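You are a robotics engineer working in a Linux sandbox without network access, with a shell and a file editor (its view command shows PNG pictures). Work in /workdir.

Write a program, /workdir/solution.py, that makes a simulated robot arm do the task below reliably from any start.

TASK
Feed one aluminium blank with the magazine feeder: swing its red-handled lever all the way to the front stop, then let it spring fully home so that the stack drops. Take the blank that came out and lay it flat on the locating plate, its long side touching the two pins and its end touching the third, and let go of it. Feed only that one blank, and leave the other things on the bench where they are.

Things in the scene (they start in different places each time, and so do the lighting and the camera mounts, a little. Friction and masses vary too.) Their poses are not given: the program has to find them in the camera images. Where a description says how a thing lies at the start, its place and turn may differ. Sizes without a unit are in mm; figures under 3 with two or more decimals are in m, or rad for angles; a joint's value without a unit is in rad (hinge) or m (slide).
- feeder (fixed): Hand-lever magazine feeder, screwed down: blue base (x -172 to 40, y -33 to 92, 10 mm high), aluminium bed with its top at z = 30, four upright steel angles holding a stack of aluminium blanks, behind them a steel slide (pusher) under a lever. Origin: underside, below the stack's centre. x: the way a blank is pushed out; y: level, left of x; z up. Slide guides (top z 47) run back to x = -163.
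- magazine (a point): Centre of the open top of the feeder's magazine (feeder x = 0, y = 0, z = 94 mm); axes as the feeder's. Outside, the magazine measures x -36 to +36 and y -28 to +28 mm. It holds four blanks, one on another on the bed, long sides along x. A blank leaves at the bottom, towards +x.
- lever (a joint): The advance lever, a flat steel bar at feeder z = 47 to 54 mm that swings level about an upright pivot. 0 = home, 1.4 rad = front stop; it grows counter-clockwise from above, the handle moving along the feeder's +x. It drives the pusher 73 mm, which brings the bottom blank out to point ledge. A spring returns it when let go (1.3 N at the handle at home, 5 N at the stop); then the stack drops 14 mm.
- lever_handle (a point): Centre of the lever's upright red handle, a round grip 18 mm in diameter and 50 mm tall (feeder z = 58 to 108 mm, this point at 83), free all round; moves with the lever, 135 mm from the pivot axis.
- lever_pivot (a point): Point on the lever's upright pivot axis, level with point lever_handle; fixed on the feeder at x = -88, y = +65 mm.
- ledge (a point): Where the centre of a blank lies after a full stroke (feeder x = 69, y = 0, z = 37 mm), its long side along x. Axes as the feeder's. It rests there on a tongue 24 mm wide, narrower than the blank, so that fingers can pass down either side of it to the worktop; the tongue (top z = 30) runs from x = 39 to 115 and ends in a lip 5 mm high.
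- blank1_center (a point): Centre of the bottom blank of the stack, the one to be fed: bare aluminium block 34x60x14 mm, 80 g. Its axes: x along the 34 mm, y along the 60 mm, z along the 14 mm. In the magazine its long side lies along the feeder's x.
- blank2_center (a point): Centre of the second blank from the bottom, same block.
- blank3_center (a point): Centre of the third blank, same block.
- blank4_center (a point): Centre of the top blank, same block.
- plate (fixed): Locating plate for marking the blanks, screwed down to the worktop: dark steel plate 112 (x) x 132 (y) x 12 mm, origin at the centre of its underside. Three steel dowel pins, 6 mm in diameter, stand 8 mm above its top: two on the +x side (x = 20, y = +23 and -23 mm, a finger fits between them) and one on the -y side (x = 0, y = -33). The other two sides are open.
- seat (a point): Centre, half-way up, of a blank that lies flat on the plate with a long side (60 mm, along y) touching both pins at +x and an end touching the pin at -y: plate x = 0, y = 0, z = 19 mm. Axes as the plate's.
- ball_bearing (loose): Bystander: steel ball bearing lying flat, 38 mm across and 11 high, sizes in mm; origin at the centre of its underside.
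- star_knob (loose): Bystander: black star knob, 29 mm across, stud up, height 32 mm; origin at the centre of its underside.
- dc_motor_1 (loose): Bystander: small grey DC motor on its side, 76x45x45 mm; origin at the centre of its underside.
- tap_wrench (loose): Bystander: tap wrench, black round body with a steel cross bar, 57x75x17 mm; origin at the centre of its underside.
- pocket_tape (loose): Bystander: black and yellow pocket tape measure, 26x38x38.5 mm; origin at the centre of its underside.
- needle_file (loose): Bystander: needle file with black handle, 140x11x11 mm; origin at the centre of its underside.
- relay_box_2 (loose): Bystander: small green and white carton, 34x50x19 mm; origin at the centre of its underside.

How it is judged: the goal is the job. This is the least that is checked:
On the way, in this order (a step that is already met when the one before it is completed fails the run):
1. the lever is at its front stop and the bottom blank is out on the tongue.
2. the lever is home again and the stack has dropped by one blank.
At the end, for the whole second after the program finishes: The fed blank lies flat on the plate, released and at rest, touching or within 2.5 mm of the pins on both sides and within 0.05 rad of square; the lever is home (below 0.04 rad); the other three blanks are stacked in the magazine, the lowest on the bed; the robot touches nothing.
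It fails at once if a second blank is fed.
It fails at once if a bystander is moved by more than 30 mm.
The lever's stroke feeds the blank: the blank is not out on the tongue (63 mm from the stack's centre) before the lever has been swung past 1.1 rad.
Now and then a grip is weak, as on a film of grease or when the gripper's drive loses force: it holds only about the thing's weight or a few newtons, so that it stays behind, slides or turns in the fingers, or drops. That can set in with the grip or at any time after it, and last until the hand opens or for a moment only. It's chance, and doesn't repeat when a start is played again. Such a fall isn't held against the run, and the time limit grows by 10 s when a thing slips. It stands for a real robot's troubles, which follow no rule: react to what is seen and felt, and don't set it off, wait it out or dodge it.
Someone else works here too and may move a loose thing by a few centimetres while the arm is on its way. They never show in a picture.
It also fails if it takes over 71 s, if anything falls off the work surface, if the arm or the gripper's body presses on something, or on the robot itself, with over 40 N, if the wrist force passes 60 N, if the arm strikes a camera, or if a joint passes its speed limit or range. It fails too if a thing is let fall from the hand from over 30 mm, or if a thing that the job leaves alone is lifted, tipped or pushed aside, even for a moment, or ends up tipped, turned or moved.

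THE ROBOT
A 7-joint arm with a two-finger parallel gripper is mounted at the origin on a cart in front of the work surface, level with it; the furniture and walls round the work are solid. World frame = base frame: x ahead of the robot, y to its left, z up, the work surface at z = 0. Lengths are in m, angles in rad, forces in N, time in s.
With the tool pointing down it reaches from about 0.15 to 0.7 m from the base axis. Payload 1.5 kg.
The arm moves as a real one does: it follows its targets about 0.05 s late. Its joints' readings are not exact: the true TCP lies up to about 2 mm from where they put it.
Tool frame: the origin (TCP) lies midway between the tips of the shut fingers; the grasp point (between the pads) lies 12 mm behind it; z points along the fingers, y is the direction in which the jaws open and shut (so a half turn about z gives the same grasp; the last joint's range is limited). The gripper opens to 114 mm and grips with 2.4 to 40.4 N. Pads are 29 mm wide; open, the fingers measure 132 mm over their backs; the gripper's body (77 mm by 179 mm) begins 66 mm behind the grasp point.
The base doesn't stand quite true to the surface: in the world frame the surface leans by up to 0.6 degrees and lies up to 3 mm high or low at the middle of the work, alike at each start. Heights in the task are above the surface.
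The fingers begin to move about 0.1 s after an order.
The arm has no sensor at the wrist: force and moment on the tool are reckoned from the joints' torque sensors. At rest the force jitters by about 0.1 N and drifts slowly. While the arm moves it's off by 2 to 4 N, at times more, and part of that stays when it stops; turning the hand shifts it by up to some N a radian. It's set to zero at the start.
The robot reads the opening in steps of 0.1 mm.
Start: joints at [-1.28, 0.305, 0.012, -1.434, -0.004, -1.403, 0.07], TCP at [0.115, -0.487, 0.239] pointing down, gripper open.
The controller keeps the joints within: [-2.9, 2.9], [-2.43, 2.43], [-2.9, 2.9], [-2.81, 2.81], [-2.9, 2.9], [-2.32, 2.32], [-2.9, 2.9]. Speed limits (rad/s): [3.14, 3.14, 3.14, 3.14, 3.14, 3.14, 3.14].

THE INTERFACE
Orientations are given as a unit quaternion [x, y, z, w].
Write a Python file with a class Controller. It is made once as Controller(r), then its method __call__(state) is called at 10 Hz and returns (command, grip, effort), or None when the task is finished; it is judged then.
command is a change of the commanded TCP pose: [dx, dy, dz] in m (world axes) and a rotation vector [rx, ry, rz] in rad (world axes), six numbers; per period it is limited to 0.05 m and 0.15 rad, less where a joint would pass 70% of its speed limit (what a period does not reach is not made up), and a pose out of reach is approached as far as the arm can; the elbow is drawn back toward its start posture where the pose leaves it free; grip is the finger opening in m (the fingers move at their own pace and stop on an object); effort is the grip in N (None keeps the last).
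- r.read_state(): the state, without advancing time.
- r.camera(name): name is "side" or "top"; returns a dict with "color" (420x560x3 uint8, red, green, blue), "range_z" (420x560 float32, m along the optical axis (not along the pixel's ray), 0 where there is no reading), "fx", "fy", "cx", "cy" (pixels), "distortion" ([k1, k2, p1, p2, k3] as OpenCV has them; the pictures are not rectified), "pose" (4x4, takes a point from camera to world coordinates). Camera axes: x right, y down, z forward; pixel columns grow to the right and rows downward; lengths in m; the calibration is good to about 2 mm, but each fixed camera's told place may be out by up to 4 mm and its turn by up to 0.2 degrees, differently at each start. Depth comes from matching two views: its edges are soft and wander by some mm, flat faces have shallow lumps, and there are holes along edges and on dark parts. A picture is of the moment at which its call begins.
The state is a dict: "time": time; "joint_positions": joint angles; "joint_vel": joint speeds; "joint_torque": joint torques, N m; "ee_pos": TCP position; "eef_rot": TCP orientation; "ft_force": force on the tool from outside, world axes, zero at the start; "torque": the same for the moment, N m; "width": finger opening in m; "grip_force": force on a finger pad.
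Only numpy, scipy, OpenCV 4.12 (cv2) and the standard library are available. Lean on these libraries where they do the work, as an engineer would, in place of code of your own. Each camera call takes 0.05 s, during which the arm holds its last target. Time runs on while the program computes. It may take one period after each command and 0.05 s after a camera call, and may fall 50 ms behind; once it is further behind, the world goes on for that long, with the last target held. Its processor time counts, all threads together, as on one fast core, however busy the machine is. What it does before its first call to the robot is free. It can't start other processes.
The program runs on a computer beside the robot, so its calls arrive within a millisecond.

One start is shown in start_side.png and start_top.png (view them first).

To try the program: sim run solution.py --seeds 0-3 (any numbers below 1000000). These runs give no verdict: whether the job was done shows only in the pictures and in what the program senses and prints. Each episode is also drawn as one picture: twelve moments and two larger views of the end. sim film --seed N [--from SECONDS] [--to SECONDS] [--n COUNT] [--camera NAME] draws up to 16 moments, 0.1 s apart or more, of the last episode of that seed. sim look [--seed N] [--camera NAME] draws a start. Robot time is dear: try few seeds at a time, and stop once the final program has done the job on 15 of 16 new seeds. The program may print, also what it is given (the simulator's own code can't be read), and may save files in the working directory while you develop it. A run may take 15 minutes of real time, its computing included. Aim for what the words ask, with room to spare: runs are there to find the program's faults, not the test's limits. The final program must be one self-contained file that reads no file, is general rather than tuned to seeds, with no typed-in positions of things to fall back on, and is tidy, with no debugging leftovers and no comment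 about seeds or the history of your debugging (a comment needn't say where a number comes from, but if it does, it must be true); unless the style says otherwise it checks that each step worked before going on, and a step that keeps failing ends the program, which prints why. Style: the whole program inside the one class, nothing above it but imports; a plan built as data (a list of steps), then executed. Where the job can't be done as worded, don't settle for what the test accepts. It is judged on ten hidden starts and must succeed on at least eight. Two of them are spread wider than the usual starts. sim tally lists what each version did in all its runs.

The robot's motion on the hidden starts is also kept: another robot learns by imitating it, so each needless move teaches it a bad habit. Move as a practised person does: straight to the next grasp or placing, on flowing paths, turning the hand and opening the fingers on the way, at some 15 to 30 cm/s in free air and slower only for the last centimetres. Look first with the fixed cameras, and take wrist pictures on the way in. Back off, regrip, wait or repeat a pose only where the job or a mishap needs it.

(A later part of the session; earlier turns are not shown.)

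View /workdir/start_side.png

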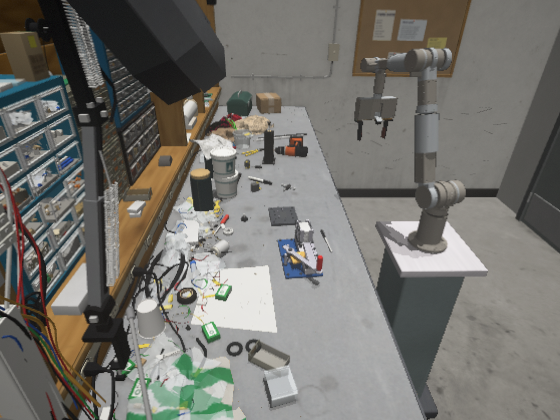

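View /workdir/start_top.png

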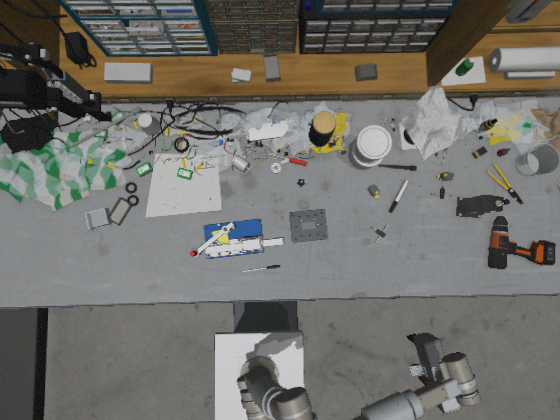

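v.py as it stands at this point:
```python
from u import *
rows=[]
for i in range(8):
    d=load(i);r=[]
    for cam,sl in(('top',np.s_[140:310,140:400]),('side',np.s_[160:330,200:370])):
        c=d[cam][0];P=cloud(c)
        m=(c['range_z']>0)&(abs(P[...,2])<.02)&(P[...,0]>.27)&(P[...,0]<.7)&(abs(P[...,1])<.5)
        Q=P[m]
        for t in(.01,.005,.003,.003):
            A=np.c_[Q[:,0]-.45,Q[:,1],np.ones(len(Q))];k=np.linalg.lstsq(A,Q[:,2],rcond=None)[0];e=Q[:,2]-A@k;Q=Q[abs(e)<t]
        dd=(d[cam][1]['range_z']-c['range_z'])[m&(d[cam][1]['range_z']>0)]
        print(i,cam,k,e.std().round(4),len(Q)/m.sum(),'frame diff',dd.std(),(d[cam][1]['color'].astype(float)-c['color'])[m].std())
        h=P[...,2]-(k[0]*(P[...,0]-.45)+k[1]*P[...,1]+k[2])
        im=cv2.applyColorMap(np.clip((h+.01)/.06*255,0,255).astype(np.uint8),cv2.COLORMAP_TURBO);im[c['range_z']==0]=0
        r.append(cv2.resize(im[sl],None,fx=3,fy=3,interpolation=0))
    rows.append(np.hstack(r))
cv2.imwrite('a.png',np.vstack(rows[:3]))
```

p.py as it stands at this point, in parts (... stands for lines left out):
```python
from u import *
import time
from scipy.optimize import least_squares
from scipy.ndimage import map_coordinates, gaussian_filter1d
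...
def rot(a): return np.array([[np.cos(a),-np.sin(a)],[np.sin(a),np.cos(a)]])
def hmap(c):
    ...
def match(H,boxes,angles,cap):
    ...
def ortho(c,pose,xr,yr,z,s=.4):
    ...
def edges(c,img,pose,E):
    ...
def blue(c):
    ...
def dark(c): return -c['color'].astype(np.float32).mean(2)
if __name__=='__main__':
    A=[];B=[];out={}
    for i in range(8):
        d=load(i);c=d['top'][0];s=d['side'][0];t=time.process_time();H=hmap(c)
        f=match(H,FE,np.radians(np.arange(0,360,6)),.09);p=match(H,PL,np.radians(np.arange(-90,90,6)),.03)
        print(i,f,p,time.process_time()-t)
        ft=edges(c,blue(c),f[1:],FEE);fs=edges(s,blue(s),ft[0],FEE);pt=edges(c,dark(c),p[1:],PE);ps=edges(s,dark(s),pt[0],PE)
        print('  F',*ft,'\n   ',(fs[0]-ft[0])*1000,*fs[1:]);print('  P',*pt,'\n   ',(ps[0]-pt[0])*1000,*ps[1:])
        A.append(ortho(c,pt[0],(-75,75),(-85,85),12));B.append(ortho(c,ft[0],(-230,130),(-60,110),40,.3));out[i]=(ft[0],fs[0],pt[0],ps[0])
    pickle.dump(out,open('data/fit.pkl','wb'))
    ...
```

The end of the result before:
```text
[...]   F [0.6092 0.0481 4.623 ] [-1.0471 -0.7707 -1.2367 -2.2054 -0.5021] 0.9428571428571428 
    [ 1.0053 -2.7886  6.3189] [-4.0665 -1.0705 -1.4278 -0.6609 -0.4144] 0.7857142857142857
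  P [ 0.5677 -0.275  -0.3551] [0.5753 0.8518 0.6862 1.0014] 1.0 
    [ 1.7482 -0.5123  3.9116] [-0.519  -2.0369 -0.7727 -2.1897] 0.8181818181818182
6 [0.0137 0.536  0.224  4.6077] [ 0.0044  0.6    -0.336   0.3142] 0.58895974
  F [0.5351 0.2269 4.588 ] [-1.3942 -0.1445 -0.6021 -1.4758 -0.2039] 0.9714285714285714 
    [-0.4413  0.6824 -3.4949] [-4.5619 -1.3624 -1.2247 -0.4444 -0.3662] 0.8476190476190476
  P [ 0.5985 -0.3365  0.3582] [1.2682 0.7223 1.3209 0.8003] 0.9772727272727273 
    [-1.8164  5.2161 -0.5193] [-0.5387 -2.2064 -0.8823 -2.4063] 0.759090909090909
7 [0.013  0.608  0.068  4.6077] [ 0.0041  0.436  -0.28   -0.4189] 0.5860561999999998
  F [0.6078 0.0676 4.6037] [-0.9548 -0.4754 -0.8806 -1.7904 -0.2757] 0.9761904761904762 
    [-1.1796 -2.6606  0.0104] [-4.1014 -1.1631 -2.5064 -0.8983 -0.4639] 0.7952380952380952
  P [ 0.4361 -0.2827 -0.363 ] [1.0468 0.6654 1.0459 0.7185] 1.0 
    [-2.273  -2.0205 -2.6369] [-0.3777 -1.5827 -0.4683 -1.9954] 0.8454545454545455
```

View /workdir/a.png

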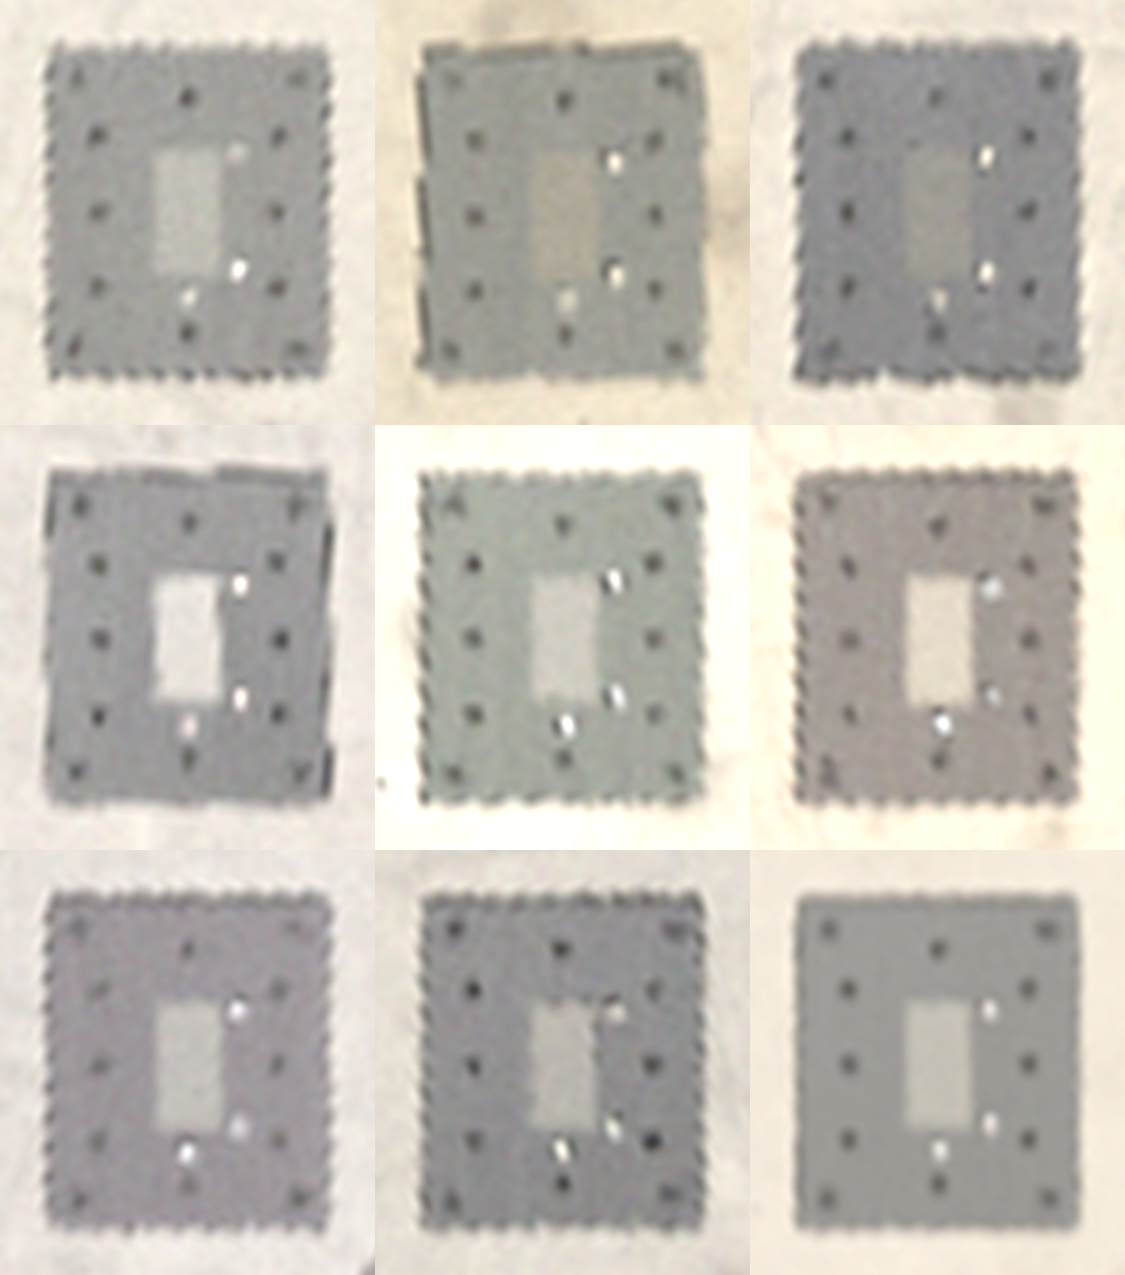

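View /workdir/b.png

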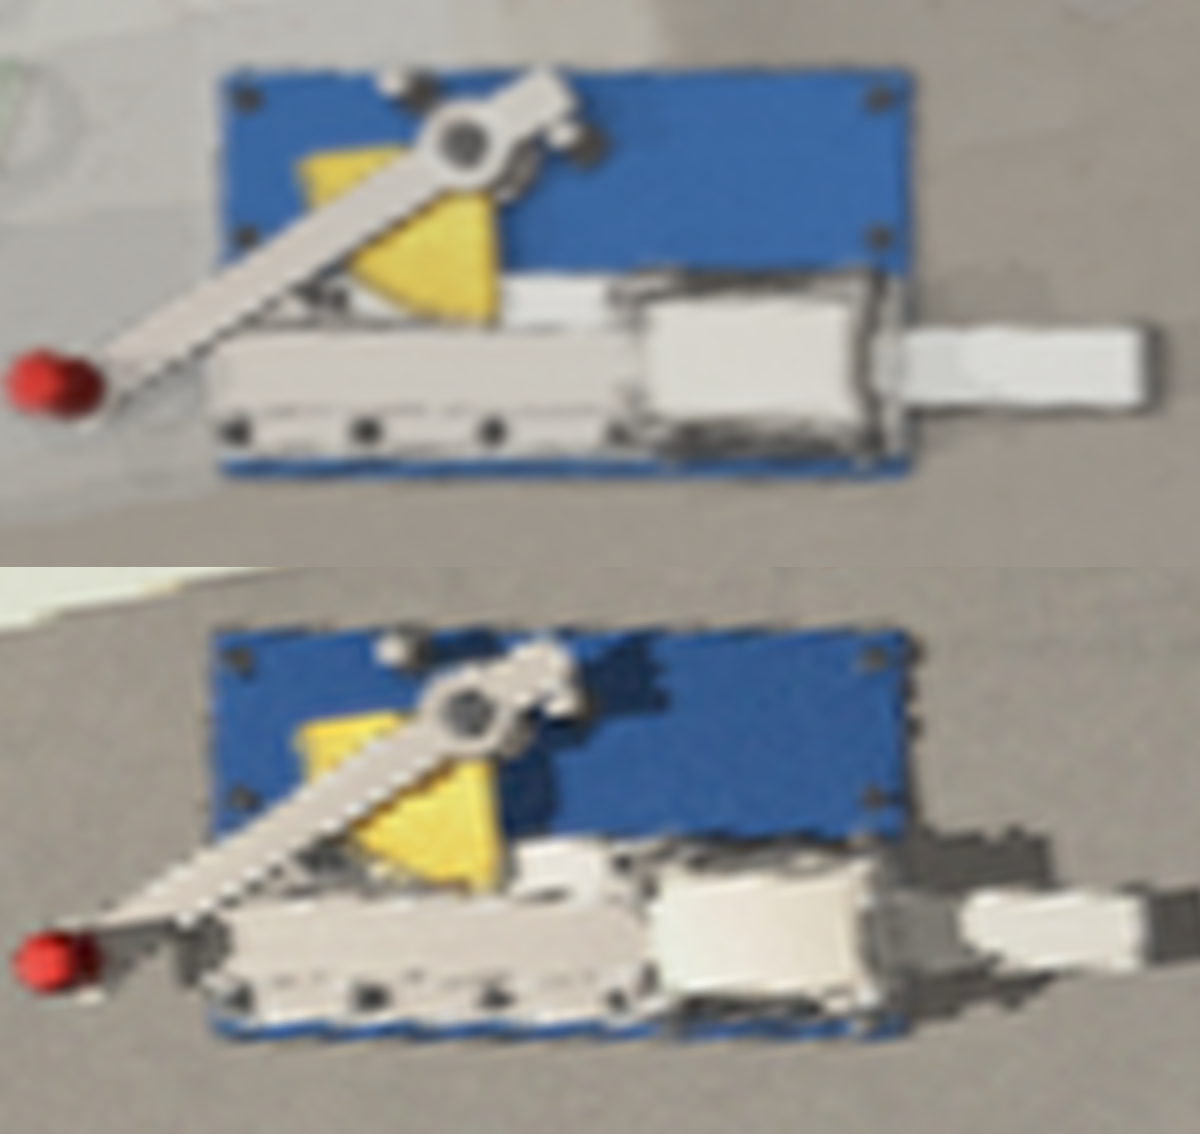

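```bash
cd /workdir; cat > v.py <<'E'
from p import *
F=pickle.load(open('data/fit.pkl','rb'))
for i in range(8):
    d=load(i)
    for cam,f in(('top',F[i][0]),('side',F[i][1])):
        c=d[cam][0];im=c['color'].astype(float);red=np.clip((im[...,0]-im[...,1:].max(2))/(im[...,0]+20)-.25,0,.25)
        w=np.array([-.2,-.005])@rot(f[2]).T+f[:2];u0=proj(c,np.r_[w,.083]);v,u=np.mgrid[:420,:560];red*=np.hypot(u-u0[0],v-u0[1])<12
        uv=np.array([(red*u).sum(),(red*v).sum()])/red.sum()
        n=cv2.undistortPoints(uv[None,None],K(c),c['distortion']).ravel();r=c['pose'][:3,:3]@np.r_[n,1];e=c['pose'][:3,3];P=e+r*(.083-e[2])/r[2]
        l=(P[:2]-f[:2])@rot(f[2])*1000;a=l-[-88,65]
        print(i,cam,l,np.hypot(*a),np.degrees(np.arctan2(a[1],a[0]))%360,(red>0).sum())
E
python3 v.py
cat > exp.py <<'E'
import sys; sys.path.insert(0,'/workdir')
from p import *
from scipy.spatial.transform import Rotation as R
class Controller:
    def __init__(s,r): s.r=r; s.g=s.run(); s.L=[]; s.tag=''; s.grip=.06; s.eff=15; s.pics=[]
    def __call__(s,st):
        s.st=st; o=next(s.g,None); s.L.append((s.tag,s.p.copy(),s.yaw,st))
        if o is None: pickle.dump((s.L,s.f,s.pl,s.pics),open('data/exp.pkl','wb'))
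        return o
    def to(s,p,yaw):
        Rn=R.from_euler('z',yaw+np.pi/2)*R.from_euler('x',np.pi); d=np.r_[p-s.p,(Rn*s.R.inv()).as_rotvec()]; s.p=np.array(p);s.R=Rn;s.yaw=yaw; return d,s.grip,s.eff
    def mv(s,p,yaw,n):
        p0,y0=s.p,s.yaw
        for k in range(1,n+1):
            u=k/n;u=u*u*(3-2*u); yield s.to(p0+(p-p0)*u,y0+(yaw-y0)*u)
    def w(s,n):
        for k in range(n): yield s.to(s.p,s.yaw)
    def push(s,d,lim,n,step=.001):
        f0=s.st['ft_force']@d
        for k in range(n):
            if f0-s.st['ft_force']@d>lim: break
            yield s.to(s.p+d*step,s.yaw)
        yield from s.w(3)
    def pic(s): s.pics.append({k:s.r.camera(k) for k in('top','side')})
    def run(s):
        s.p=s.st['ee_pos'].copy(); s.R=R.from_quat(s.st['eef_rot']); j=s.R.as_matrix()[:,1]; s.yaw=np.arctan2(j[1],j[0])
        c=s.r.camera('top');sd=s.r.camera('side');H=hmap(c)
        f=match(H,FE,np.radians(np.arange(0,360,6)),.09);p=match(H,PL,np.radians(np.arange(-90,90,6)),.03)
        ft=edges(c,blue(c),f[1:],FEE)[0];fs=edges(sd,blue(sd),ft,FEE)[0];pt=edges(c,dark(c),p[1:],PE)[0];ps=edges(sd,dark(sd),pt,PE)[0]
        o=(fs-ft+ps-pt)/2*[.5,.25,0]; f=s.f=ft+o; pl=s.pl=pt+o
        W=lambda q,x,y,z: np.r_[rot(q[2])@[x,y]/1000+q[:2],z/1000]
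        h=lambda a,z: W(f,-88+135*np.cos(a),65+135*np.sin(a),z)
        a0=np.radians(212); y0=f[2]-.75; y0=s.yaw+(y0-s.yaw+np.pi/2)%np.pi-np.pi/2
        s.tag='go';yield from s.mv(h(a0,140),y0,35)
        s.tag='down';yield from s.mv(h(a0,78),y0,8); yield from s.w(2)
        s.tag='grip';s.grip=0;yield from s.w(8)
        s.tag='swing'
        for k in range(1,21):
            u=k/20;u=u*u*(3-2*u); yield s.to(h(a0+1.3*u,78),y0+.9*u)
        s.tag='stop';a=a0+1.36+f[2];yield from s.push(np.array([-np.sin(a),np.cos(a),0]),8,25)
        s.pic()
        s.tag='rel';s.grip=.06;yield from s.w(3); yield from s.mv(s.p+[0,0,.05],s.yaw,6);s.pic()
        y1=y0+.75+np.pi/2
        s.tag='over';yield from s.mv(W(f,69,0,120),y1,16);s.pic()
        s.tag='down2';yield from s.mv(W(f,69,0,35),y1,10);yield from s.w(2)
        s.tag='grip2';s.grip=0;s.eff=25;yield from s.w(7)
        s.tag='lift';yield from s.mv(W(f,72,0,70),y1,6)
        y2=y1+(pl[2]-y1+np.pi/2)%np.pi-np.pi/2
        s.tag='carry';yield from s.mv(W(pl,-16,8,45),y2,16);s.pic()
        yield from s.mv(W(pl,-16,8,24),y2,5)
        s.tag='land';yield from s.push(np.array([0,0,-1.]),4,14)
        s.tag='up';yield from s.mv(s.p+[0,0,.003],y2,3)
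        ex=np.r_[rot(pl[2])[:,0],0];ey=np.r_[rot(pl[2])[:,1],0]
        s.tag='end';yield from s.push(-ey,4,18);yield from s.mv(s.p+ey*.002,y2,2)
        s.tag='side';yield from s.push(ex,4,26);yield from s.mv(s.p-ex*.001,y2,2)
        s.tag='open';s.grip=.055;yield from s.w(4);yield from s.mv(s.p+[0,0,.08],y2,8);s.pic()
E
sim run exp.py --seeds 0
cat > l.py <<'E'
from p import *
from scipy.spatial.transform import Rotation as R
np.set_printoptions(precision=1,suppress=True,linewidth=200,floatmode='fixed')
L,f,pl,_=pickle.load(open('data/exp.pkl','rb'))
q=f
for k,(tag,p,yaw,st) in enumerate(L):
    if tag=='carry':q=pl
    if tag in('go','over','carry') and k%3:continue
    M=R.from_euler('z',-q[2]);o=np.r_[q[:2],0];pp=L[max(k-1,0)]
    e=(R.from_quat(st['eef_rot'])*(R.from_euler('z',pp[2]+np.pi/2)*R.from_euler('x',np.pi)).inv()).as_rotvec()
    print(tag,'%.2f'%st['time'],M.apply(st['ee_pos']-o)*1000,M.apply(st['ee_pos']-pp[1])*1000,'F',M.apply(st['ft_force']),'r',e*1000,'%.1f %.1f q7 %.2f'%(st['width']*1000,st['grip_force'],st['joint_positions'][6]))
E
python3 l.py
```

```text
0 top [-203.0049   -6.4283] 135.38136969250948 211.84397348665985 34
0 side [-195.1879   -7.2317] 129.2542890486387 213.97522937650743 93
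1 top [-201.8018   -6.663 ] 134.4858472041359 212.1993438424508 41
1 side [-197.0453   -6.3334] 130.3048065176613 213.1912165583766 94
2 top [-203.8937   -7.2314] 136.5603469368793 211.93343461471912 31
2 side [-203.971    -7.4118] 136.7213849533538 211.98046672597175 76
3 top [-202.8783   -6.5224] 135.3235787282349 211.9061175816748 33
3 side [-203.4946   -6.9353] 136.06502571356037 211.9165387029906 97
4 top [-202.3952   -6.2926] 134.79204852781504 211.93169930973272 35
4 side [-202.5976   -7.3972] 135.55059256601288 212.28271509682634 85
5 top [-201.8443   -6.6801] 134.53090426121273 212.1958654430308 29
5 side [-202.5241   -7.482 ] 135.53385700657194 212.32961326012872 85
6 top [-206.6449   -6.4009] 138.47272551999532 211.03966346933973 38
6 side [-203.2333   -7.3056] 136.03973420330985 212.10708859055245 108
7 top [-202.6465   -6.7349] 135.23951221908717 212.03443679294108 33
7 side [-203.6617   -7.7088] 136.6169728773089 212.15481463119193 90
seed 0: ran (26.3 s, 0.7 s of it while the program computed)
  peaks (forces smoothed over 0.04 s; joint_speed as a share of its limit): {'wrist_N': 13.08, 'joint_speed': 0.46}
seed 0 drawn, picture: /workdir/pics/film_9_0.png
1 run
go 0.00 [ 651.9 -405.6  235.9] [ 2.1 -1.0  0.2] F [0.0 0.0 0.0] r [ 3.4 -4.7 -1.1] 114.2 0.0 q7 0.07
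go 1.10 [ 640.3 -401.7  236.2] [ 6.1 -4.4  2.2] F [ 0.1 -0.7 -1.0] r [-3.0  2.8 -7.3] 96.5 0.0 q7 0.09
go 1.40 [ 595.2 -382.1  232.2] [10.0 -7.6  3.8] F [-1.3 -1.3 -0.6] r [ -4.4   3.3 -12.0] 63.2 0.0 q7 0.15
go 1.70 [ 525.0 -348.8  224.7] [13.5 -8.8  4.5] F [ 0.8 -1.7 -0.4] r [ -4.9   2.3 -15.0] 60.0 0.0 q7 0.27
go 2.00 [ 436.4 -308.1  215.0] [ 16.9 -11.0   5.1] F [-0.4 -2.5 -2.0] r [ -5.5   2.7 -22.2] 60.0 0.0 q7 0.46
go 2.30 [ 334.0 -260.3  203.7] [ 18.4 -11.8   5.5] F [-0.9 -1.8 -0.9] r [ -4.5   3.8 -25.8] 60.0 0.0 q7 0.71
go 2.60 [ 223.8 -211.1  191.2] [ 17.4 -13.6   5.3] F [ 0.6 -1.6 -1.8] r [ -5.7   4.4 -22.3] 60.0 0.0 q7 0.99
go 2.90 [ 115.6 -159.9  179.1] [ 17.3 -12.9   5.4] F [ 0.1 -1.2 -0.7] r [ -7.0   2.7 -19.9] 60.0 0.0 q7 1.26
go 3.20 [  15.9 -110.8  167.8] [ 18.2 -10.8   5.3] F [-0.0 -2.8 -1.1] r [ -7.3   0.8 -24.4] 60.0 0.0 q7 1.45
go 3.50 [-75.2 -69.5 158.1] [ 13.7 -10.0   5.3] F [-0.6 -1.9 -0.6] r [ -6.5   0.5 -18.6] 60.0 0.0 q7 1.56
go 3.80 [-146.9  -38.0  150.4] [ 8.2 -9.4  5.1] F [ 0.7 -2.8 -0.2] r [ -6.2   0.5 -12.9] 60.0 0.0 q7 1.59
go 4.10 [-191.2  -17.9  145.5] [ 3.2 -7.6  4.6] F [ 0.8 -2.6 -0.9] r [ -6.1   0.5 -11.2] 60.0 0.0 q7 1.59
down 4.30 [-202.8  -12.1  144.1] [-0.3 -5.6  4.1] F [-0.1 -2.1 -2.3] r [-6.8 -0.1 -6.9] 60.0 0.0 q7 1.57
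down 4.40 [-203.2  -10.9  142.7] [-0.7 -4.4  5.4] F [ 0.3 -3.0 -1.6] r [-6.6  0.2 -5.8] 60.0 0.0 q7 1.57
down 4.50 [-201.9  -10.1  139.0] [ 0.6 -3.6  8.7] F [ 1.3 -2.7  0.6] r [-7.5  1.7 -7.2] 60.0 0.0 q7 1.56
down 4.60 [-202.8   -7.6  130.1] [-0.4 -1.0  9.7] F [-0.2 -2.5  0.3] r [-2.2 -3.5 -8.3] 60.0 0.0 q7 1.56
down 4.70 [-201.8   -8.2  118.0] [ 0.7 -1.7  9.0] F [-0.5 -2.3  1.0] r [-4.2  0.3 -8.1] 60.0 0.0 q7 1.55
down 4.80 [-200.8   -9.5  105.7] [ 1.7 -2.9  8.1] F [-0.4 -2.9 -0.5] r [-7.2  4.7 -7.3] 60.0 0.0 q7 1.55
down 4.90 [-201.5   -9.6   94.6] [ 1.0 -3.1  6.9] F [-0.1 -2.7 -0.7] r [-6.3  4.2 -6.2] 60.0 0.0 q7 1.55
down 5.00 [-202.0   -9.9   85.9] [ 0.4 -3.4  5.3] F [ 0.2 -3.2 -1.3] r [-6.1  4.2 -5.1] 60.0 0.0 q7 1.55
down 5.10 [-202.7  -10.2   81.2] [-0.2 -3.7  3.2] F [ 0.2 -3.2 -0.3] r [-5.8  3.9 -4.1] 60.0 0.0 q7 1.54
down 5.20 [-203.4  -10.4   80.1] [-0.9 -3.9  2.1] F [ 1.0 -3.6  0.5] r [-4.9  2.9 -3.1] 60.0 0.0 q7 1.54
grip 5.30 [-203.0  -10.5   79.7] [-0.5 -4.0  1.7] F [-0.0 -2.2 -0.4] r [-5.4  2.9 -2.9] 60.0 0.0 q7 1.53
grip 5.40 [-202.3  -11.0   79.4] [ 0.2 -4.5  1.4] F [-0.3 -2.4 -0.5] r [-6.5  4.5 -3.1] 60.0 0.0 q7 1.53
grip 5.50 [-202.2  -10.7   79.6] [ 0.3 -4.2  1.6] F [ 0.1 -2.2 -0.8] r [-6.4  4.3 -3.6] 53.0 0.0 q7 1.53
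grip 5.60 [-202.2  -10.3   80.0] [ 0.3 -3.7  2.0] F [-0.2 -2.8 -0.6] r [-6.0  3.6 -4.1] 42.2 0.0 q7 1.52
grip 5.70 [-202.3  -10.0   80.2] [ 0.2 -3.5  2.2] F [ 0.6 -2.4 -1.3] r [-5.7  3.4 -4.4] 31.0 0.0 q7 1.52
grip 5.80 [-200.8  -11.4   80.3] [ 1.7 -4.9  2.3] F [ 0.6 -4.8 -0.9] r [-9.5  8.4 -4.1] 19.7 0.4 q7 1.52
grip 5.90 [-200.3  -11.8   80.2] [ 2.2 -5.2  2.2] F [ 1.1 -4.7  0.5] r [-9.7  9.9 -5.5] 17.6 15.0 q7 1.51
grip 6.00 [-200.4  -11.7   80.2] [ 2.1 -5.1  2.2] F [ 1.8 -5.1  0.7] r [-9.9  9.3 -5.5] 17.6 15.0 q7 1.51
swing 6.10 [-200.4  -11.6   80.2] [ 2.0 -5.1  2.2] F [ 1.9 -6.4  0.5] r [-9.6  9.0 -5.7] 17.6 15.0 q7 1.51
swing 6.20 [-200.5  -11.6   80.2] [ 1.3 -4.0  2.2] F [ 2.5 -6.0  1.7] r [ -9.1   8.5 -10.2] 17.6 15.0 q7 1.50
swing 6.30 [-200.4  -11.7   80.1] [-0.6 -1.1  2.1] F [ 1.2 -6.3  5.4] r [ -6.9   5.5 -20.6] 17.6 15.0 q7 1.49
swing 6.40 [-200.0  -12.0   80.0] [-3.5  3.3  2.0] F [-0.1 -1.5  3.8] r [ -1.0  -4.2 -26.0] 17.6 15.0 q7 1.47
swing 6.50 [-197.1  -16.2   80.0] [-5.3  5.1  2.0] F [ 0.2 -2.4  3.5] r [  2.9  -7.1 -27.4] 17.6 15.1 q7 1.43
swing 6.60 [-193.0  -21.7   80.0] [-7.3  6.4  2.0] F [ 0.2 -0.4  3.3] r [  4.4 -11.2 -27.9] 17.6 15.2 q7 1.39
swing 6.70 [-187.3  -28.5   80.1] [-9.1  7.0  2.1] F [-2.4  1.0  1.7] r [  5.1 -13.5 -21.0] 17.6 15.2 q7 1.33
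swing 6.80 [-180.3  -35.7   80.0] [-11.1   7.1   2.0] F [-2.9 -0.8  0.5] r [  5.6 -15.8 -15.4] 17.6 15.1 q7 1.27
swing 6.90 [-172.3  -42.8   80.0] [-13.2   7.0   2.0] F [-1.2  1.0  3.0] r [  3.0 -19.8 -10.1] 17.6 15.0 q7 1.20
swing 7.00 [-163.0  -50.1   80.0] [-15.1   5.9   2.0] F [-2.7 -0.1 -0.8] r [  8.9 -17.5 -14.0] 17.7 15.0 q7 1.13
swing 7.10 [-152.8  -56.7   80.0] [-17.0   4.6   2.0] F [-4.4 -1.4  0.4] r [ 11.1 -16.7 -13.5] 17.7 15.0 q7 1.05
swing 7.20 [-142.1  -62.3   80.0] [-18.7   3.0   2.0] F [-6.0 -1.6  0.1] r [ 12.8 -15.7 -11.8] 17.7 15.0 q7 0.97
swing 7.30 [-131.0  -66.9   80.0] [-20.2   1.2   2.0] F [-3.0 -2.7 -0.2] r [ 14.4 -14.2  -9.4] 17.7 15.0 q7 0.89
swing 7.40 [-120.0  -70.4   79.9] [-21.4  -0.8   1.9] F [-4.2 -5.0  1.3] r [ 15.7 -12.1  -6.2] 17.7 15.0 q7 0.81
swing 7.50 [-109.4  -72.9   79.9] [-22.3  -2.9   1.9] F [-6.5 -6.3  2.9] r [16.6 -9.5 -2.5] 17.7 15.0 q7 0.74
swing 7.60 [-99.3 -74.3  79.9] [-22.7  -4.7   1.9] F [-5.4 -7.5  2.6] r [17.1 -6.9  2.1] 17.7 15.0 q7 0.66
swing 7.70 [-89.7 -75.1  79.9] [-22.2  -6.7   1.9] F [-5.5 -9.3  2.3] r [15.6 -2.9  6.3] 17.6 14.9 q7 0.60
swing 7.80 [-81.2 -75.3  79.9] [-21.2  -8.2   1.9] F [ -3.6 -11.0   4.3] r [14.0  1.0 11.6] 17.6 15.0 q7 0.54
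swing 7.90 [-76.0 -75.0  79.9] [-21.6  -9.3   1.9] F [ -4.8 -11.2   4.7] r [14.9  2.7 18.7] 17.6 15.0 q7 0.49
swing 8.00 [-71.6 -74.6  79.9] [-20.7  -9.8   1.9] F [ -3.9 -13.0   5.9] r [14.5  4.3 24.3] 17.6 15.0 q7 0.46
stop 8.10 [-68.8 -74.2  79.8] [-19.1  -9.7   1.8] F [ -4.7 -12.4   5.7] r [14.2  5.5 29.3] 17.6 15.0 q7 0.44
stop 8.20 [-66.2 -73.7  79.8] [-17.4  -9.6   1.8] F [ -2.8 -13.2   7.4] r [13.1  6.1 30.1] 17.6 15.0 q7 0.43
stop 8.30 [-64.5 -73.3  79.7] [-16.7  -9.6   1.7] F [ -3.0 -13.8   8.7] r [12.5  6.0 29.8] 17.6 15.0 q7 0.43
stop 8.40 [-63.0 -73.1  79.7] [-16.1  -9.7   1.7] F [ -3.4 -13.8   8.7] r [11.9  6.1 29.2] 17.6 15.0 q7 0.42
stop 8.50 [-61.6 -72.9  79.7] [-15.7  -9.8   1.7] F [ -3.7 -11.7   8.3] r [11.5  6.1 28.8] 17.6 15.0 q7 0.42
stop 8.60 [-60.5 -72.6  79.7] [-15.5  -9.9   1.7] F [ -2.7 -11.5   6.4] r [11.5  5.9 28.7] 17.6 15.0 q7 0.41
stop 8.70 [-59.4 -72.4  79.7] [-15.4 -10.0   1.7] F [ -3.3 -12.4   6.3] r [11.4  5.9 28.8] 17.6 15.0 q7 0.41
stop 8.80 [-58.3 -72.2  79.7] [-15.2 -10.1   1.7] F [ -3.5 -11.4   4.5] r [11.3  5.8 29.1] 17.6 15.0 q7 0.40
stop 8.90 [-57.3 -72.0  79.7] [-15.1 -10.2   1.7] F [ -3.3 -11.8   3.5] r [11.3  5.8 28.6] 17.6 15.0 q7 0.40
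stop 9.00 [-56.2 -71.8  79.7] [-15.0 -10.4   1.7] F [ -2.2 -12.3   3.7] r [11.2  5.9 28.6] 17.6 15.0 q7 0.39
stop 9.10 [-55.2 -71.6  79.8] [-14.9 -10.6   1.8] F [ -2.3 -12.3   1.4] r [11.2  6.1 28.9] 17.6 15.0 q7 0.39
stop 9.20 [-54.1 -71.4  79.8] [-14.7 -10.7   1.8] F [ -2.5 -11.4   2.1] r [11.1  6.2 28.4] 17.6 15.0 q7 0.38
stop 9.30 [-53.0 -71.3  79.8] [-14.6 -10.9   1.8] F [ -3.0 -11.3   2.0] r [10.9  6.5 28.5] 17.6 15.0 q7 0.38
stop 9.40 [-51.9 -71.0  79.8] [-14.4 -11.0   1.8] F [ -3.0 -11.9   0.6] r [10.7  6.9 28.7] 17.6 15.0 q7 0.37
stop 9.50 [-51.0 -70.8  79.8] [-14.4 -11.1   1.8] F [ -3.0 -11.1   0.2] r [10.6  7.3 28.7] 17.6 15.0 q7 0.37
stop 9.60 [-49.9 -70.6  79.8] [-14.4 -11.3   1.8] F [ -2.0 -12.9   1.9] r [10.4  7.7 28.6] 17.6 15.0 q7 0.37
stop 9.70 [-49.0 -70.3  79.8] [-14.3 -11.3   1.8] F [ -1.3 -12.1   1.5] r [10.3  7.9 28.9] 17.6 15.0 q7 0.36
stop 9.80 [-47.9 -70.0  79.8] [-14.2 -11.3   1.8] F [ -1.9 -12.0   2.2] r [10.1  8.0 28.2] 17.6 15.0 q7 0.36
stop 9.90 [-46.9 -69.6  79.8] [-14.1 -11.3   1.8] F [ -2.0 -12.7   3.2] r [10.0  8.0 28.6] 17.6 15.0 q7 0.35
stop 10.00 [-45.9 -69.2  79.7] [-14.1 -11.3   1.7] F [ -1.2 -12.8   2.0] r [ 9.9  8.0 28.2] 17.6 15.0 q7 0.35
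stop 10.10 [-44.9 -68.9  79.7] [-14.0 -11.2   1.7] F [ -3.7 -11.9   3.4] r [ 9.8  8.1 28.1] 17.6 15.0 q7 0.35
stop 10.20 [-43.8 -68.5  79.7] [-13.9 -11.2   1.7] F [ -2.4 -12.2   1.4] r [ 9.6  8.0 28.0] 17.6 15.0 q7 0.34
stop 10.30 [-42.8 -68.0  79.7] [-13.8 -11.1   1.7] F [ -2.3 -11.0   2.0] r [ 9.5  7.9 27.5] 17.6 15.0 q7 0.34
stop 10.40 [-41.8 -67.6  79.7] [-13.7 -11.0   1.7] F [ -3.1 -12.1   2.0] r [ 9.4  7.8 27.3] 17.6 15.0 q7 0.34
stop 10.50 [-40.8 -67.2  79.7] [-13.6 -10.9   1.7] F [ -3.5 -12.1   1.6] r [ 9.3  7.7 27.2] 17.6 15.0 q7 0.33
stop 10.60 [-39.7 -66.8  79.7] [-13.5 -10.9   1.7] F [ -2.6 -12.0   2.4] r [ 9.2  7.9 26.8] 17.6 15.0 q7 0.33
stop 10.70 [-38.9 -66.6  79.7] [-12.7 -10.7   1.7] F [ -2.2 -11.3   2.5] r [ 8.8  8.0 26.3] 17.6 15.0 q7 0.33
stop 10.80 [-38.9 -66.6  79.7] [-12.7 -10.7   1.7] F [ -2.3 -11.5   2.6] r [ 8.8  8.0 26.3] 17.6 15.0 q7 0.33
rel 10.90 [-38.9 -66.6  79.7] [-12.7 -10.7   1.7] F [ -2.3 -11.5   2.8] r [ 8.8  8.0 26.3] 17.6 15.0 q7 0.33
rel 11.10 [-38.9 -66.6  79.7] [-12.7 -10.7   1.7] F [ -2.2 -11.6   2.5] r [ 8.8  8.0 26.3] 17.6 15.0 q7 0.33
rel 11.20 [-37.6 -63.4  79.7] [-11.4  -7.5   1.7] F [-1.6 -9.0 -1.8] r [ 7.7  0.8 21.0] 24.7 2.3 q7 0.33
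rel 11.30 [-37.0 -63.3  79.7] [-10.8  -7.4   1.7] F [ -0.8 -10.0  -1.2] r [ 7.4  1.1 18.7] 35.5 2.2 q7 0.33
rel 11.40 [-36.8 -63.2  80.1] [-10.6  -7.3  -1.6] F [-1.5 -8.4 -4.7] r [ 7.0  1.7 18.0] 46.7 2.2 q7 0.33
rel 11.50 [-35.1 -61.6  84.0] [-8.9 -5.6 -7.0] F [-2.0 -7.1 -5.2] r [ 4.4  1.5 12.8] 57.1 2.2 q7 0.33
rel 11.60 [-32.9 -60.0  95.4] [-6.7 -4.1 -7.6] F [-2.0 -7.1 -4.3] r [ 1.7 -0.3 -1.2] 59.7 2.4 q7 0.34
rel 11.70 [-28.9 -58.3 110.5] [-2.8 -2.3 -4.5] F [ 1.2 -4.3 -1.3] r [-6.5 -4.2 -0.6] 60.0 0.0 q7 0.34
rel 11.80 [-20.9 -55.8 123.9] [ 5.3  0.2 -0.4] F [ 1.2 -3.6 -1.2] r [-10.8  -6.6  -9.1] 60.0 0.0 q7 0.33
over 12.10 [-25.8 -57.1 131.5] [-0.7 -1.8  3.6] F [ 2.5 -4.1 -0.5] r [ -4.5  -8.1 -14.5] 60.0 0.0 q7 0.32
over 12.40 [-15.5 -52.1 131.2] [-4.2 -4.9  4.5] F [ 2.2 -5.4 -2.5] r [ -3.9  -6.2 -47.0] 60.0 0.0 q7 0.14
over 12.70 [  8.1 -40.0 131.3] [-4.4 -6.8  6.6] F [ 3.6 -4.3 -0.4] r [ -3.9  -7.1 -64.9] 60.0 0.0 q7 -0.22
over 13.00 [ 34.7 -24.2 129.4] [-4.2 -6.5  6.9] F [ 3.9 -3.1  0.8] r [ -2.3  -9.0 -59.6] 60.0 0.0 q7 -0.65
over 13.30 [ 60.1 -10.4 127.5] [-0.1 -5.3  6.8] F [ 6.2 -3.6 -0.5] r [ -2.0  -9.0 -44.9] 60.0 0.0 q7 -1.02
down2 13.60 [ 73.3  -3.5 126.6] [ 4.3 -3.5  6.6] F [ 7.7 -2.0  0.1] r [ -3.0  -8.9 -13.6] 60.0 0.0 q7 -1.20
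down2 13.80 [ 71.4  -2.6 123.7] [ 2.4 -2.6  6.0] F [ 6.7 -1.6  0.3] r [ 0.1 -8.5 -5.7] 60.0 0.0 q7 -1.21
down2 13.90 [ 70.1  -0.4 119.7] [ 1.1 -0.4  8.5] F [ 6.4 -4.1  0.1] r [  1.9 -13.2  -5.8] 60.0 0.0 q7 -1.21
down2 14.00 [ 68.8   0.3 110.9] [-0.2  0.3  9.3] F [ 6.1 -0.4 -0.4] r [  3.2 -15.0  -5.1] 60.0 0.0 q7 -1.21
down2 14.10 [69.0 -3.1 99.0] [-0.0 -3.1  8.9] F [ 7.3 -2.9  0.6] r [ 1.3 -4.9 -3.9] 60.0 0.0 q7 -1.21
down2 14.20 [67.9 -3.1 86.1] [-1.1 -3.1  8.6] F [ 6.9 -3.5 -1.1] r [ 2.2 -5.4 -2.3] 60.0 0.0 q7 -1.22
down2 14.30 [66.1 -3.5 73.1] [-2.9 -3.5  8.2] F [ 6.9 -3.2 -0.0] r [ 4.3 -4.9 -0.1] 60.0 0.0 q7 -1.22
down2 14.40 [65.5 -3.9 60.9] [-3.5 -3.9  7.5] F [ 8.5 -1.4  0.5] r [ 3.0 -4.4  1.0] 60.0 0.0 q7 -1.22
down2 14.50 [66.5 -3.8 50.3] [-2.5 -3.8  6.5] F [ 5.9 -3.2  0.9] r [ 2.5 -4.5 -0.2] 60.0 0.0 q7 -1.22
down2 14.60 [68.1 -3.7 42.4] [-0.9 -3.7  5.1] F [ 7.6 -1.9 -0.8] r [ 1.8 -4.2 -2.7] 60.0 0.0 q7 -1.22
down2 14.70 [69.0 -3.5 38.2] [-0.0 -3.5  3.2] F [ 6.4 -2.8 -1.2] r [ 1.7 -4.5 -4.3] 60.0 0.0 q7 -1.22
down2 14.80 [69.5 -3.2 37.3] [ 0.5 -3.2  2.3] F [ 6.8 -2.1 -0.5] r [ 1.6 -5.3 -5.2] 60.0 0.0 q7 -1.22
grip2 14.90 [69.7 -3.9 37.3] [ 0.7 -3.9  2.3] F [ 7.2 -1.8 -0.3] r [ 1.3 -4.1 -5.2] 60.0 0.0 q7 -1.23
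grip2 15.00 [69.6 -4.4 37.0] [ 0.6 -4.4  2.0] F [ 6.8 -2.8 -0.7] r [ 1.3 -3.2 -4.8] 60.0 0.0 q7 -1.23
grip2 15.10 [69.5 -4.9 36.6] [ 0.5 -4.9  1.6] F [ 7.0 -3.0  0.3] r [ 1.1 -2.1 -4.4] 53.0 0.0 q7 -1.23
grip2 15.20 [69.3 -4.5 36.7] [ 0.3 -4.5  1.7] F [ 7.7 -2.7  1.0] r [ 1.2 -3.0 -4.3] 42.2 0.0 q7 -1.24
grip2 15.30 [69.0 -3.6 37.0] [ 0.0 -3.6  2.0] F [ 7.7 -1.9  0.1] r [ 1.8 -5.3 -4.5] 33.8 25.0 q7 -1.24
grip2 15.40 [69.0 -3.6 37.0] [ 0.0 -3.6  2.0] F [ 7.9 -2.3 -1.5] r [ 1.7 -4.9 -4.4] 33.8 25.0 q7 -1.24
grip2 15.50 [69.0 -3.8 37.1] [ 0.0 -3.8  2.1] F [ 7.9 -2.8 -1.5] r [ 1.6 -4.2 -4.4] 33.8 25.0 q7 -1.24
lift 15.60 [69.0 -3.6 37.2] [-0.0 -3.6  2.2] F [ 8.1 -2.1 -1.7] r [ 1.6 -4.6 -4.4] 33.8 25.0 q7 -1.24
lift 15.70 [69.0 -3.6 37.9] [-0.2 -3.6  0.3] F [ 6.1 -1.3 -1.0] r [ 1.6 -3.8 -4.2] 33.8 25.0 q7 -1.25
lift 15.80 [69.2 -4.4 39.9] [-0.6 -4.4 -4.1] F [ 6.4 -2.7 -3.5] r [ 1.7  0.6 -3.9] 33.8 25.0 q7 -1.25
lift 15.90 [69.7 -4.6 47.4] [-0.8 -4.6 -5.1] F [ 6.3 -2.7 -2.6] r [ 1.3  1.4 -3.3] 33.8 25.0 q7 -1.25
lift 16.00 [70.3 -3.7 57.4] [-0.9 -3.7 -3.5] F [ 7.2 -2.7 -1.2] r [ 1.5 -1.9 -3.4] 33.8 25.0 q7 -1.26
lift 16.10 [71.3 -3.1 66.2] [-0.4 -3.1 -1.2] F [ 7.0 -2.7 -2.0] r [ 1.4 -4.6 -4.1] 33.8 25.0 q7 -1.26
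carry 16.40 [210.3  95.6  73.4] [5.5 3.4 4.5] F [-4.0 -5.2 -2.2] r [  4.3 -16.5  -8.7] 33.8 25.0 q7 -1.29
carry 16.70 [169.5  80.9  68.8] [8.3 5.3 4.6] F [-4.7 -3.4 -1.3] r [  3.2 -11.5 -17.9] 33.8 25.0 q7 -1.42
carry 17.00 [108.7  57.3  62.6] [9.3 5.3 5.1] F [-4.7 -6.0 -1.3] r [  2.7  -9.3 -21.7] 33.8 25.0 q7 -1.62
carry 17.30 [44.3 32.6 56.0] [6.8 4.2 5.2] F [-4.0 -4.9 -1.3] r [  2.8  -5.9 -22.2] 33.8 25.0 q7 -1.86
carry 17.60 [-4.1 13.3 50.9] [2.0 1.5 4.8] F [-4.3 -5.5 -2.9] r [  2.7  -5.4 -18.2] 33.8 25.0 q7 -2.05
carry 18.00 [-18.5   8.1  48.4] [-2.5  0.1  5.5] F [-3.2 -6.1 -0.5] r [ 3.0 -8.6 -6.4] 33.8 25.0 q7 -2.12
carry 18.30 [-18.7   9.1  32.1] [-2.7  1.1  5.9] F [-2.9 -7.5 -0.6] r [ 3.6 -6.2 -5.1] 33.8 25.0 q7 -2.13
land 18.40 [-19.0   9.4  27.9] [-3.0  1.4  3.9] F [-4.0 -6.7 -1.0] r [ 4.0 -4.4 -4.8] 33.8 25.0 q7 -2.13
land 18.50 [-18.8   9.4  26.2] [-2.8  1.4  3.2] F [-3.7 -6.4  0.2] r [ 4.0 -4.5 -4.6] 33.8 25.0 q7 -2.13
land 18.60 [-18.7   9.3  25.2] [-2.7  1.3  3.2] F [-3.6 -6.8 -0.8] r [ 3.9 -4.7 -4.5] 33.8 25.0 q7 -2.13
land 18.70 [-18.7   9.4  24.1] [-2.7  1.4  3.1] F [-4.3 -6.0 -1.6] r [ 3.9 -4.5 -4.4] 33.8 25.0 q7 -2.13
land 18.80 [-18.7   9.4  23.1] [-2.7  1.4  3.1] F [-4.2 -5.6 -1.4] r [ 3.9 -4.4 -4.4] 33.8 25.0 q7 -2.13
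land 18.90 [-18.8   9.4  22.1] [-2.8  1.4  3.1] F [-2.9 -7.6 -1.6] r [ 4.0 -4.4 -4.4] 33.8 25.0 q7 -2.14
land 19.00 [-18.8   9.4  21.0] [-2.8  1.4  3.0] F [-3.9 -7.4 -1.5] r [ 4.0 -4.3 -4.5] 33.8 25.0 q7 -2.14
land 19.10 [-18.8   9.4  20.0] [-2.8  1.4  3.0] F [-3.0 -6.6 -0.9] r [ 4.0 -4.3 -4.5] 33.8 25.0 q7 -2.14
land 19.20 [-18.8   9.4  19.4] [-2.8  1.4  3.4] F [-4.0 -4.9  3.5] r [ 4.0 -4.3 -4.3] 33.8 25.0 q7 -2.14
land 19.30 [-18.7   9.3  19.3] [-2.7  1.3  3.3] F [-4.3 -4.9  4.7] r [ 3.5 -4.9 -3.9] 33.8 25.0 q7 -2.14
land 19.40 [-18.7   9.3  19.3] [-2.7  1.3  3.3] F [-4.4 -5.3  4.5] r [ 3.4 -5.3 -3.9] 33.8 25.0 q7 -2.14
up 19.50 [-18.7   9.3  19.3] [-2.7  1.3  3.3] F [-3.8 -5.4  5.0] r [ 3.3 -5.6 -3.9] 33.8 25.0 q7 -2.14
up 19.60 [-18.7   9.3  19.3] [-2.7  1.3  2.6] F [-2.9 -5.4  4.2] r [ 3.1 -6.1 -3.9] 33.8 25.0 q7 -2.14
up 19.70 [-18.7   9.3  19.4] [-2.7  1.3  1.2] F [-3.2 -5.7  2.8] r [ 3.1 -6.3 -4.2] 33.8 25.0 q7 -2.15
end 19.80 [-19.3   9.9  19.5] [-3.3  1.9  0.5] F [-3.1 -6.2 -0.4] r [ 4.1 -3.9 -4.8] 33.8 25.0 q7 -2.15
end 19.90 [-21.4  11.3  19.9] [-5.4  4.3  0.9] F [-4.0 -5.7 -0.6] r [ 6.1  4.5 -3.8] 33.8 25.0 q7 -2.15
end 20.00 [-19.8   9.7  20.8] [-3.8  3.7  1.8] F [-3.5 -5.2 -1.1] r [ 5.0  0.0 -2.5] 33.8 25.0 q7 -2.15
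end 20.10 [-18.9   8.3  21.6] [-2.9  3.3  2.6] F [-3.6 -5.3 -1.5] r [ 4.4 -2.8 -2.0] 33.8 25.0 q7 -2.16
end 20.20 [-18.3   7.0  21.9] [-2.3  3.0  2.9] F [-3.7 -5.5 -1.8] r [ 4.0 -4.4 -1.9] 33.8 25.0 q7 -2.16
end 20.30 [-18.4   5.7  21.9] [-2.4  2.7  2.9] F [-4.1 -5.8 -1.5] r [ 4.0 -4.6 -2.5] 33.8 25.0 q7 -2.16
end 20.40 [-18.6   4.3  21.8] [-2.6  2.3  2.8] F [-3.9 -6.8 -1.0] r [ 4.0 -4.5 -3.3] 33.8 25.0 q7 -2.16
end 20.50 [-18.7   3.1  21.7] [-2.7  2.1  2.7] F [-2.7 -6.6 -2.2] r [ 4.0 -4.4 -3.9] 33.8 25.0 q7 -2.17
end 20.60 [-18.8   2.0  21.6] [-2.8  2.0  2.6] F [-2.8 -5.7 -1.4] r [ 4.0 -4.3 -4.3] 33.8 25.0 q7 -2.17
end 20.70 [-18.8   0.9  21.6] [-2.8  1.9  2.6] F [-2.9 -5.6 -2.1] r [ 4.0 -4.2 -4.6] 33.8 25.0 q7 -2.17
end 20.80 [-18.9  -0.2  21.6] [-2.9  1.8  2.6] F [-4.0 -5.1 -1.1] r [ 4.0 -4.2 -4.7] 33.8 25.0 q7 -2.18
end 20.90 [-18.9  -1.2  21.6] [-2.9  1.8  2.6] F [-4.8 -5.4 -2.0] r [ 4.0 -4.2 -4.7] 33.8 25.0 q7 -2.18
end 21.00 [-18.9  -1.9  21.5] [-2.9  2.1  2.5] F [-4.2 -4.8 -1.0] r [ 4.5 -3.7 -3.7] 33.8 25.0 q7 -2.18
end 21.10 [-18.4  -1.9  21.4] [-2.4  3.1  2.4] F [-3.6 -4.7 -1.3] r [ 5.2 -3.6 -2.3] 33.8 25.0 q7 -2.18
end 21.20 [-18.5  -2.0  21.3] [-2.5  4.0  2.3] F [-4.2 -2.9 -0.2] r [ 6.6 -2.2 -1.6] 33.8 25.0 q7 -2.19
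end 21.30 [-18.6  -2.1  21.1] [-2.6  4.9  2.1] F [-4.3 -0.4 -0.4] r [ 7.9 -0.9 -1.0] 33.8 25.0 q7 -2.19
end 21.40 [-18.7  -2.2  20.9] [-2.7  4.8  1.9] F [-3.5  0.4  0.7] r [ 8.6 -0.3 -0.9] 33.8 25.0 q7 -2.19
end 21.50 [-18.7  -2.2  20.9] [-2.7  4.8  1.9] F [-3.0  1.3  0.1] r [ 9.0 -0.4 -1.0] 33.8 25.0 q7 -2.19
end 21.60 [-18.7  -2.2  20.9] [-2.7  4.8  1.9] F [-2.6  1.2 -0.6] r [ 9.5 -0.4 -1.4] 33.8 25.0 q7 -2.19
end 21.70 [-18.8  -2.2  20.9] [-2.8  3.8  1.9] F [-2.8  0.8 -1.8] r [ 9.2 -0.4 -1.5] 33.8 25.0 q7 -2.19
side 21.80 [-18.8  -2.2  20.9] [-2.8  2.8  1.9] F [-2.4  0.4 -2.0] r [ 8.3 -0.3 -1.7] 33.8 25.0 q7 -2.19
side 21.90 [-18.7  -2.1  21.0] [-3.7  2.9  2.0] F [-3.1 -0.4 -1.7] r [ 7.6 -0.4 -3.5] 33.8 25.0 q7 -2.19
side 22.00 [-18.6  -2.1  21.0] [-4.6  2.9  2.0] F [-4.1  0.0 -1.0] r [ 7.0 -0.0 -5.1] 33.8 25.0 q7 -2.19
side 22.10 [-18.3  -2.1  20.9] [-5.3  2.9  1.9] F [-5.1  0.1 -0.9] r [ 6.8  0.8 -6.3] 33.8 25.0 q7 -2.19
side 22.20 [-17.3  -2.1  20.8] [-5.3  2.9  1.8] F [-5.0  0.1 -2.2] r [ 6.6  0.4 -6.3] 33.8 25.0 q7 -2.18
side 22.30 [-16.3  -2.1  20.8] [-5.3  2.9  1.8] F [-4.7 -0.2 -1.4] r [ 6.4  0.5 -6.2] 33.8 25.0 q7 -2.18
side 22.40 [-15.3  -2.1  20.8] [-5.3  2.9  1.8] F [-4.8  0.8 -1.2] r [ 6.3  0.5 -6.2] 33.8 25.0 q7 -2.18
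side 22.50 [-14.4  -2.1  20.8] [-5.4  2.9  1.8] F [-4.5 -0.3 -1.5] r [ 6.2  0.6 -6.2] 33.8 25.0 q7 -2.18
side 22.60 [-13.4  -2.1  20.8] [-5.4  2.9  1.8] F [-5.4 -0.7 -1.7] r [ 6.2  0.7 -6.3] 33.8 25.0 q7 -2.18
side 22.70 [-12.4  -2.1  20.8] [-5.4  2.9  1.8] F [-4.8 -1.2 -2.8] r [ 6.1  0.8 -6.3] 33.8 25.0 q7 -2.18
side 22.80 [-11.4  -2.1  20.8] [-5.4  2.9  1.8] F [-3.9  0.4 -1.8] r [ 6.1  0.7 -6.5] 33.8 25.0 q7 -2.18
side 22.90 [-10.4  -2.1  20.8] [-5.4  2.9  1.8] F [-4.4  0.5 -1.1] r [ 6.1  0.7 -6.7] 33.8 25.0 q7 -2.18
side 23.00 [-9.4 -2.1 20.8] [-5.4  2.9  1.8] F [-5.7 -1.9 -0.0] r [ 6.1  0.6 -7.0] 33.8 25.0 q7 -2.17
side 23.10 [-8.3 -2.1 20.8] [-5.3  2.9  1.8] F [-5.6 -2.0 -0.8] r [ 6.1  0.6 -7.2] 33.8 25.0 q7 -2.17
side 23.20 [-7.3 -2.2 20.8] [-5.3  2.8  1.8] F [-6.5  0.6 -1.9] r [ 6.1  0.6 -7.4] 33.8 25.0 q7 -2.17
side 23.30 [-6.5 -2.1 20.8] [-4.5  2.9  1.8] F [-4.8  0.1 -1.9] r [  6.2  -0.1 -13.8] 33.8 25.0 q7 -2.16
side 23.40 [-6.5 -2.1 20.8] [-4.5  2.9  1.8] F [-4.8 -0.2 -2.2] r [  6.2  -0.1 -14.6] 33.8 25.0 q7 -2.16
side 23.50 [-6.5 -2.1 20.8] [-4.5  2.9  1.8] F [-4.8 -0.1 -2.0] r [  6.2  -0.1 -14.8] 33.8 25.0 q7 -2.16
side 23.60 [-6.5 -2.1 20.8] [-4.0  2.9  1.8] F [-4.6 -0.7 -2.6] r [  6.4  -0.3 -14.6] 33.8 25.0 q7 -2.16
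open 23.70 [-6.7 -2.2 20.8] [-3.7  2.8  1.8] F [-5.9 -0.0 -1.1] r [ 6.6 -0.1 -8.3] 33.8 25.0 q7 -2.17
open 23.80 [-6.7 -2.2 20.8] [-3.7  2.8  1.8] F [-5.7 -0.5 -1.7] r [ 6.7 -0.2 -8.1] 33.8 25.0 q7 -2.17
open 23.90 [ -4.2 -10.2  22.3] [-1.2 -5.2  3.3] F [-2.9 -5.9 -1.2] r [ -3.0 -16.3 -13.4] 40.8 0.0 q7 -2.17
open 24.00 [-7.3 -7.6 22.2] [-4.3 -2.6  3.2] F [-4.8 -6.0 -1.8] r [  0.6  -5.2 -16.8] 51.2 0.0 q7 -2.17
open 24.10 [-4.2 -7.9 22.3] [-1.2 -2.9  3.3] F [-2.7 -7.0 -0.9] r [ -1.0 -13.0 -12.2] 54.6 0.0 q7 -2.17
open 24.20 [-5.9 -5.1 22.5] [-2.9 -0.1  0.0] F [-3.5 -6.8 -0.9] r [ 2.0 -4.5 -8.6] 55.0 0.0 q7 -2.17
open 24.30 [-9.0 -2.8 27.7] [-6.0  2.2 -3.8] F [-5.8 -5.8 -1.5] r [ 5.3  5.8 -8.1] 55.0 0.0 q7 -2.17
open 24.40 [-7.6 -3.5 39.3] [-4.6  1.5 -5.0] F [-4.6 -6.5 -0.9] r [ 5.3  0.8 -8.0] 55.0 0.0 q7 -2.17
open 24.50 [-7.1 -3.4 53.4] [-4.1  1.6 -5.6] F [-4.6 -5.3 -2.0] r [ 5.8  0.0 -7.1] 55.0 0.0 q7 -2.17
open 24.60 [-6.9 -3.1 68.3] [-3.9  1.9 -5.3] F [-4.3 -5.4 -1.2] r [ 6.0 -0.1 -6.4] 55.0 0.0 q7 -2.17
open 24.70 [-6.6 -3.2 82.3] [-3.6  1.8 -4.2] F [-4.3 -5.9 -1.8] r [ 5.8 -1.0 -6.2] 55.0 0.0 q7 -2.17
open 24.80 [-6.4 -3.3 93.3] [-3.4  1.7 -2.2] F [-3.3 -5.5 -0.5] r [ 5.4 -2.0 -6.0] 55.0 0.0 q7 -2.17
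open 24.90 [-5.9 -3.6 99.8] [-2.9  1.4  0.8] F [-4.7 -6.1 -0.5] r [ 4.7 -3.8 -5.5] 55.0 0.0 q7 -2.17
```

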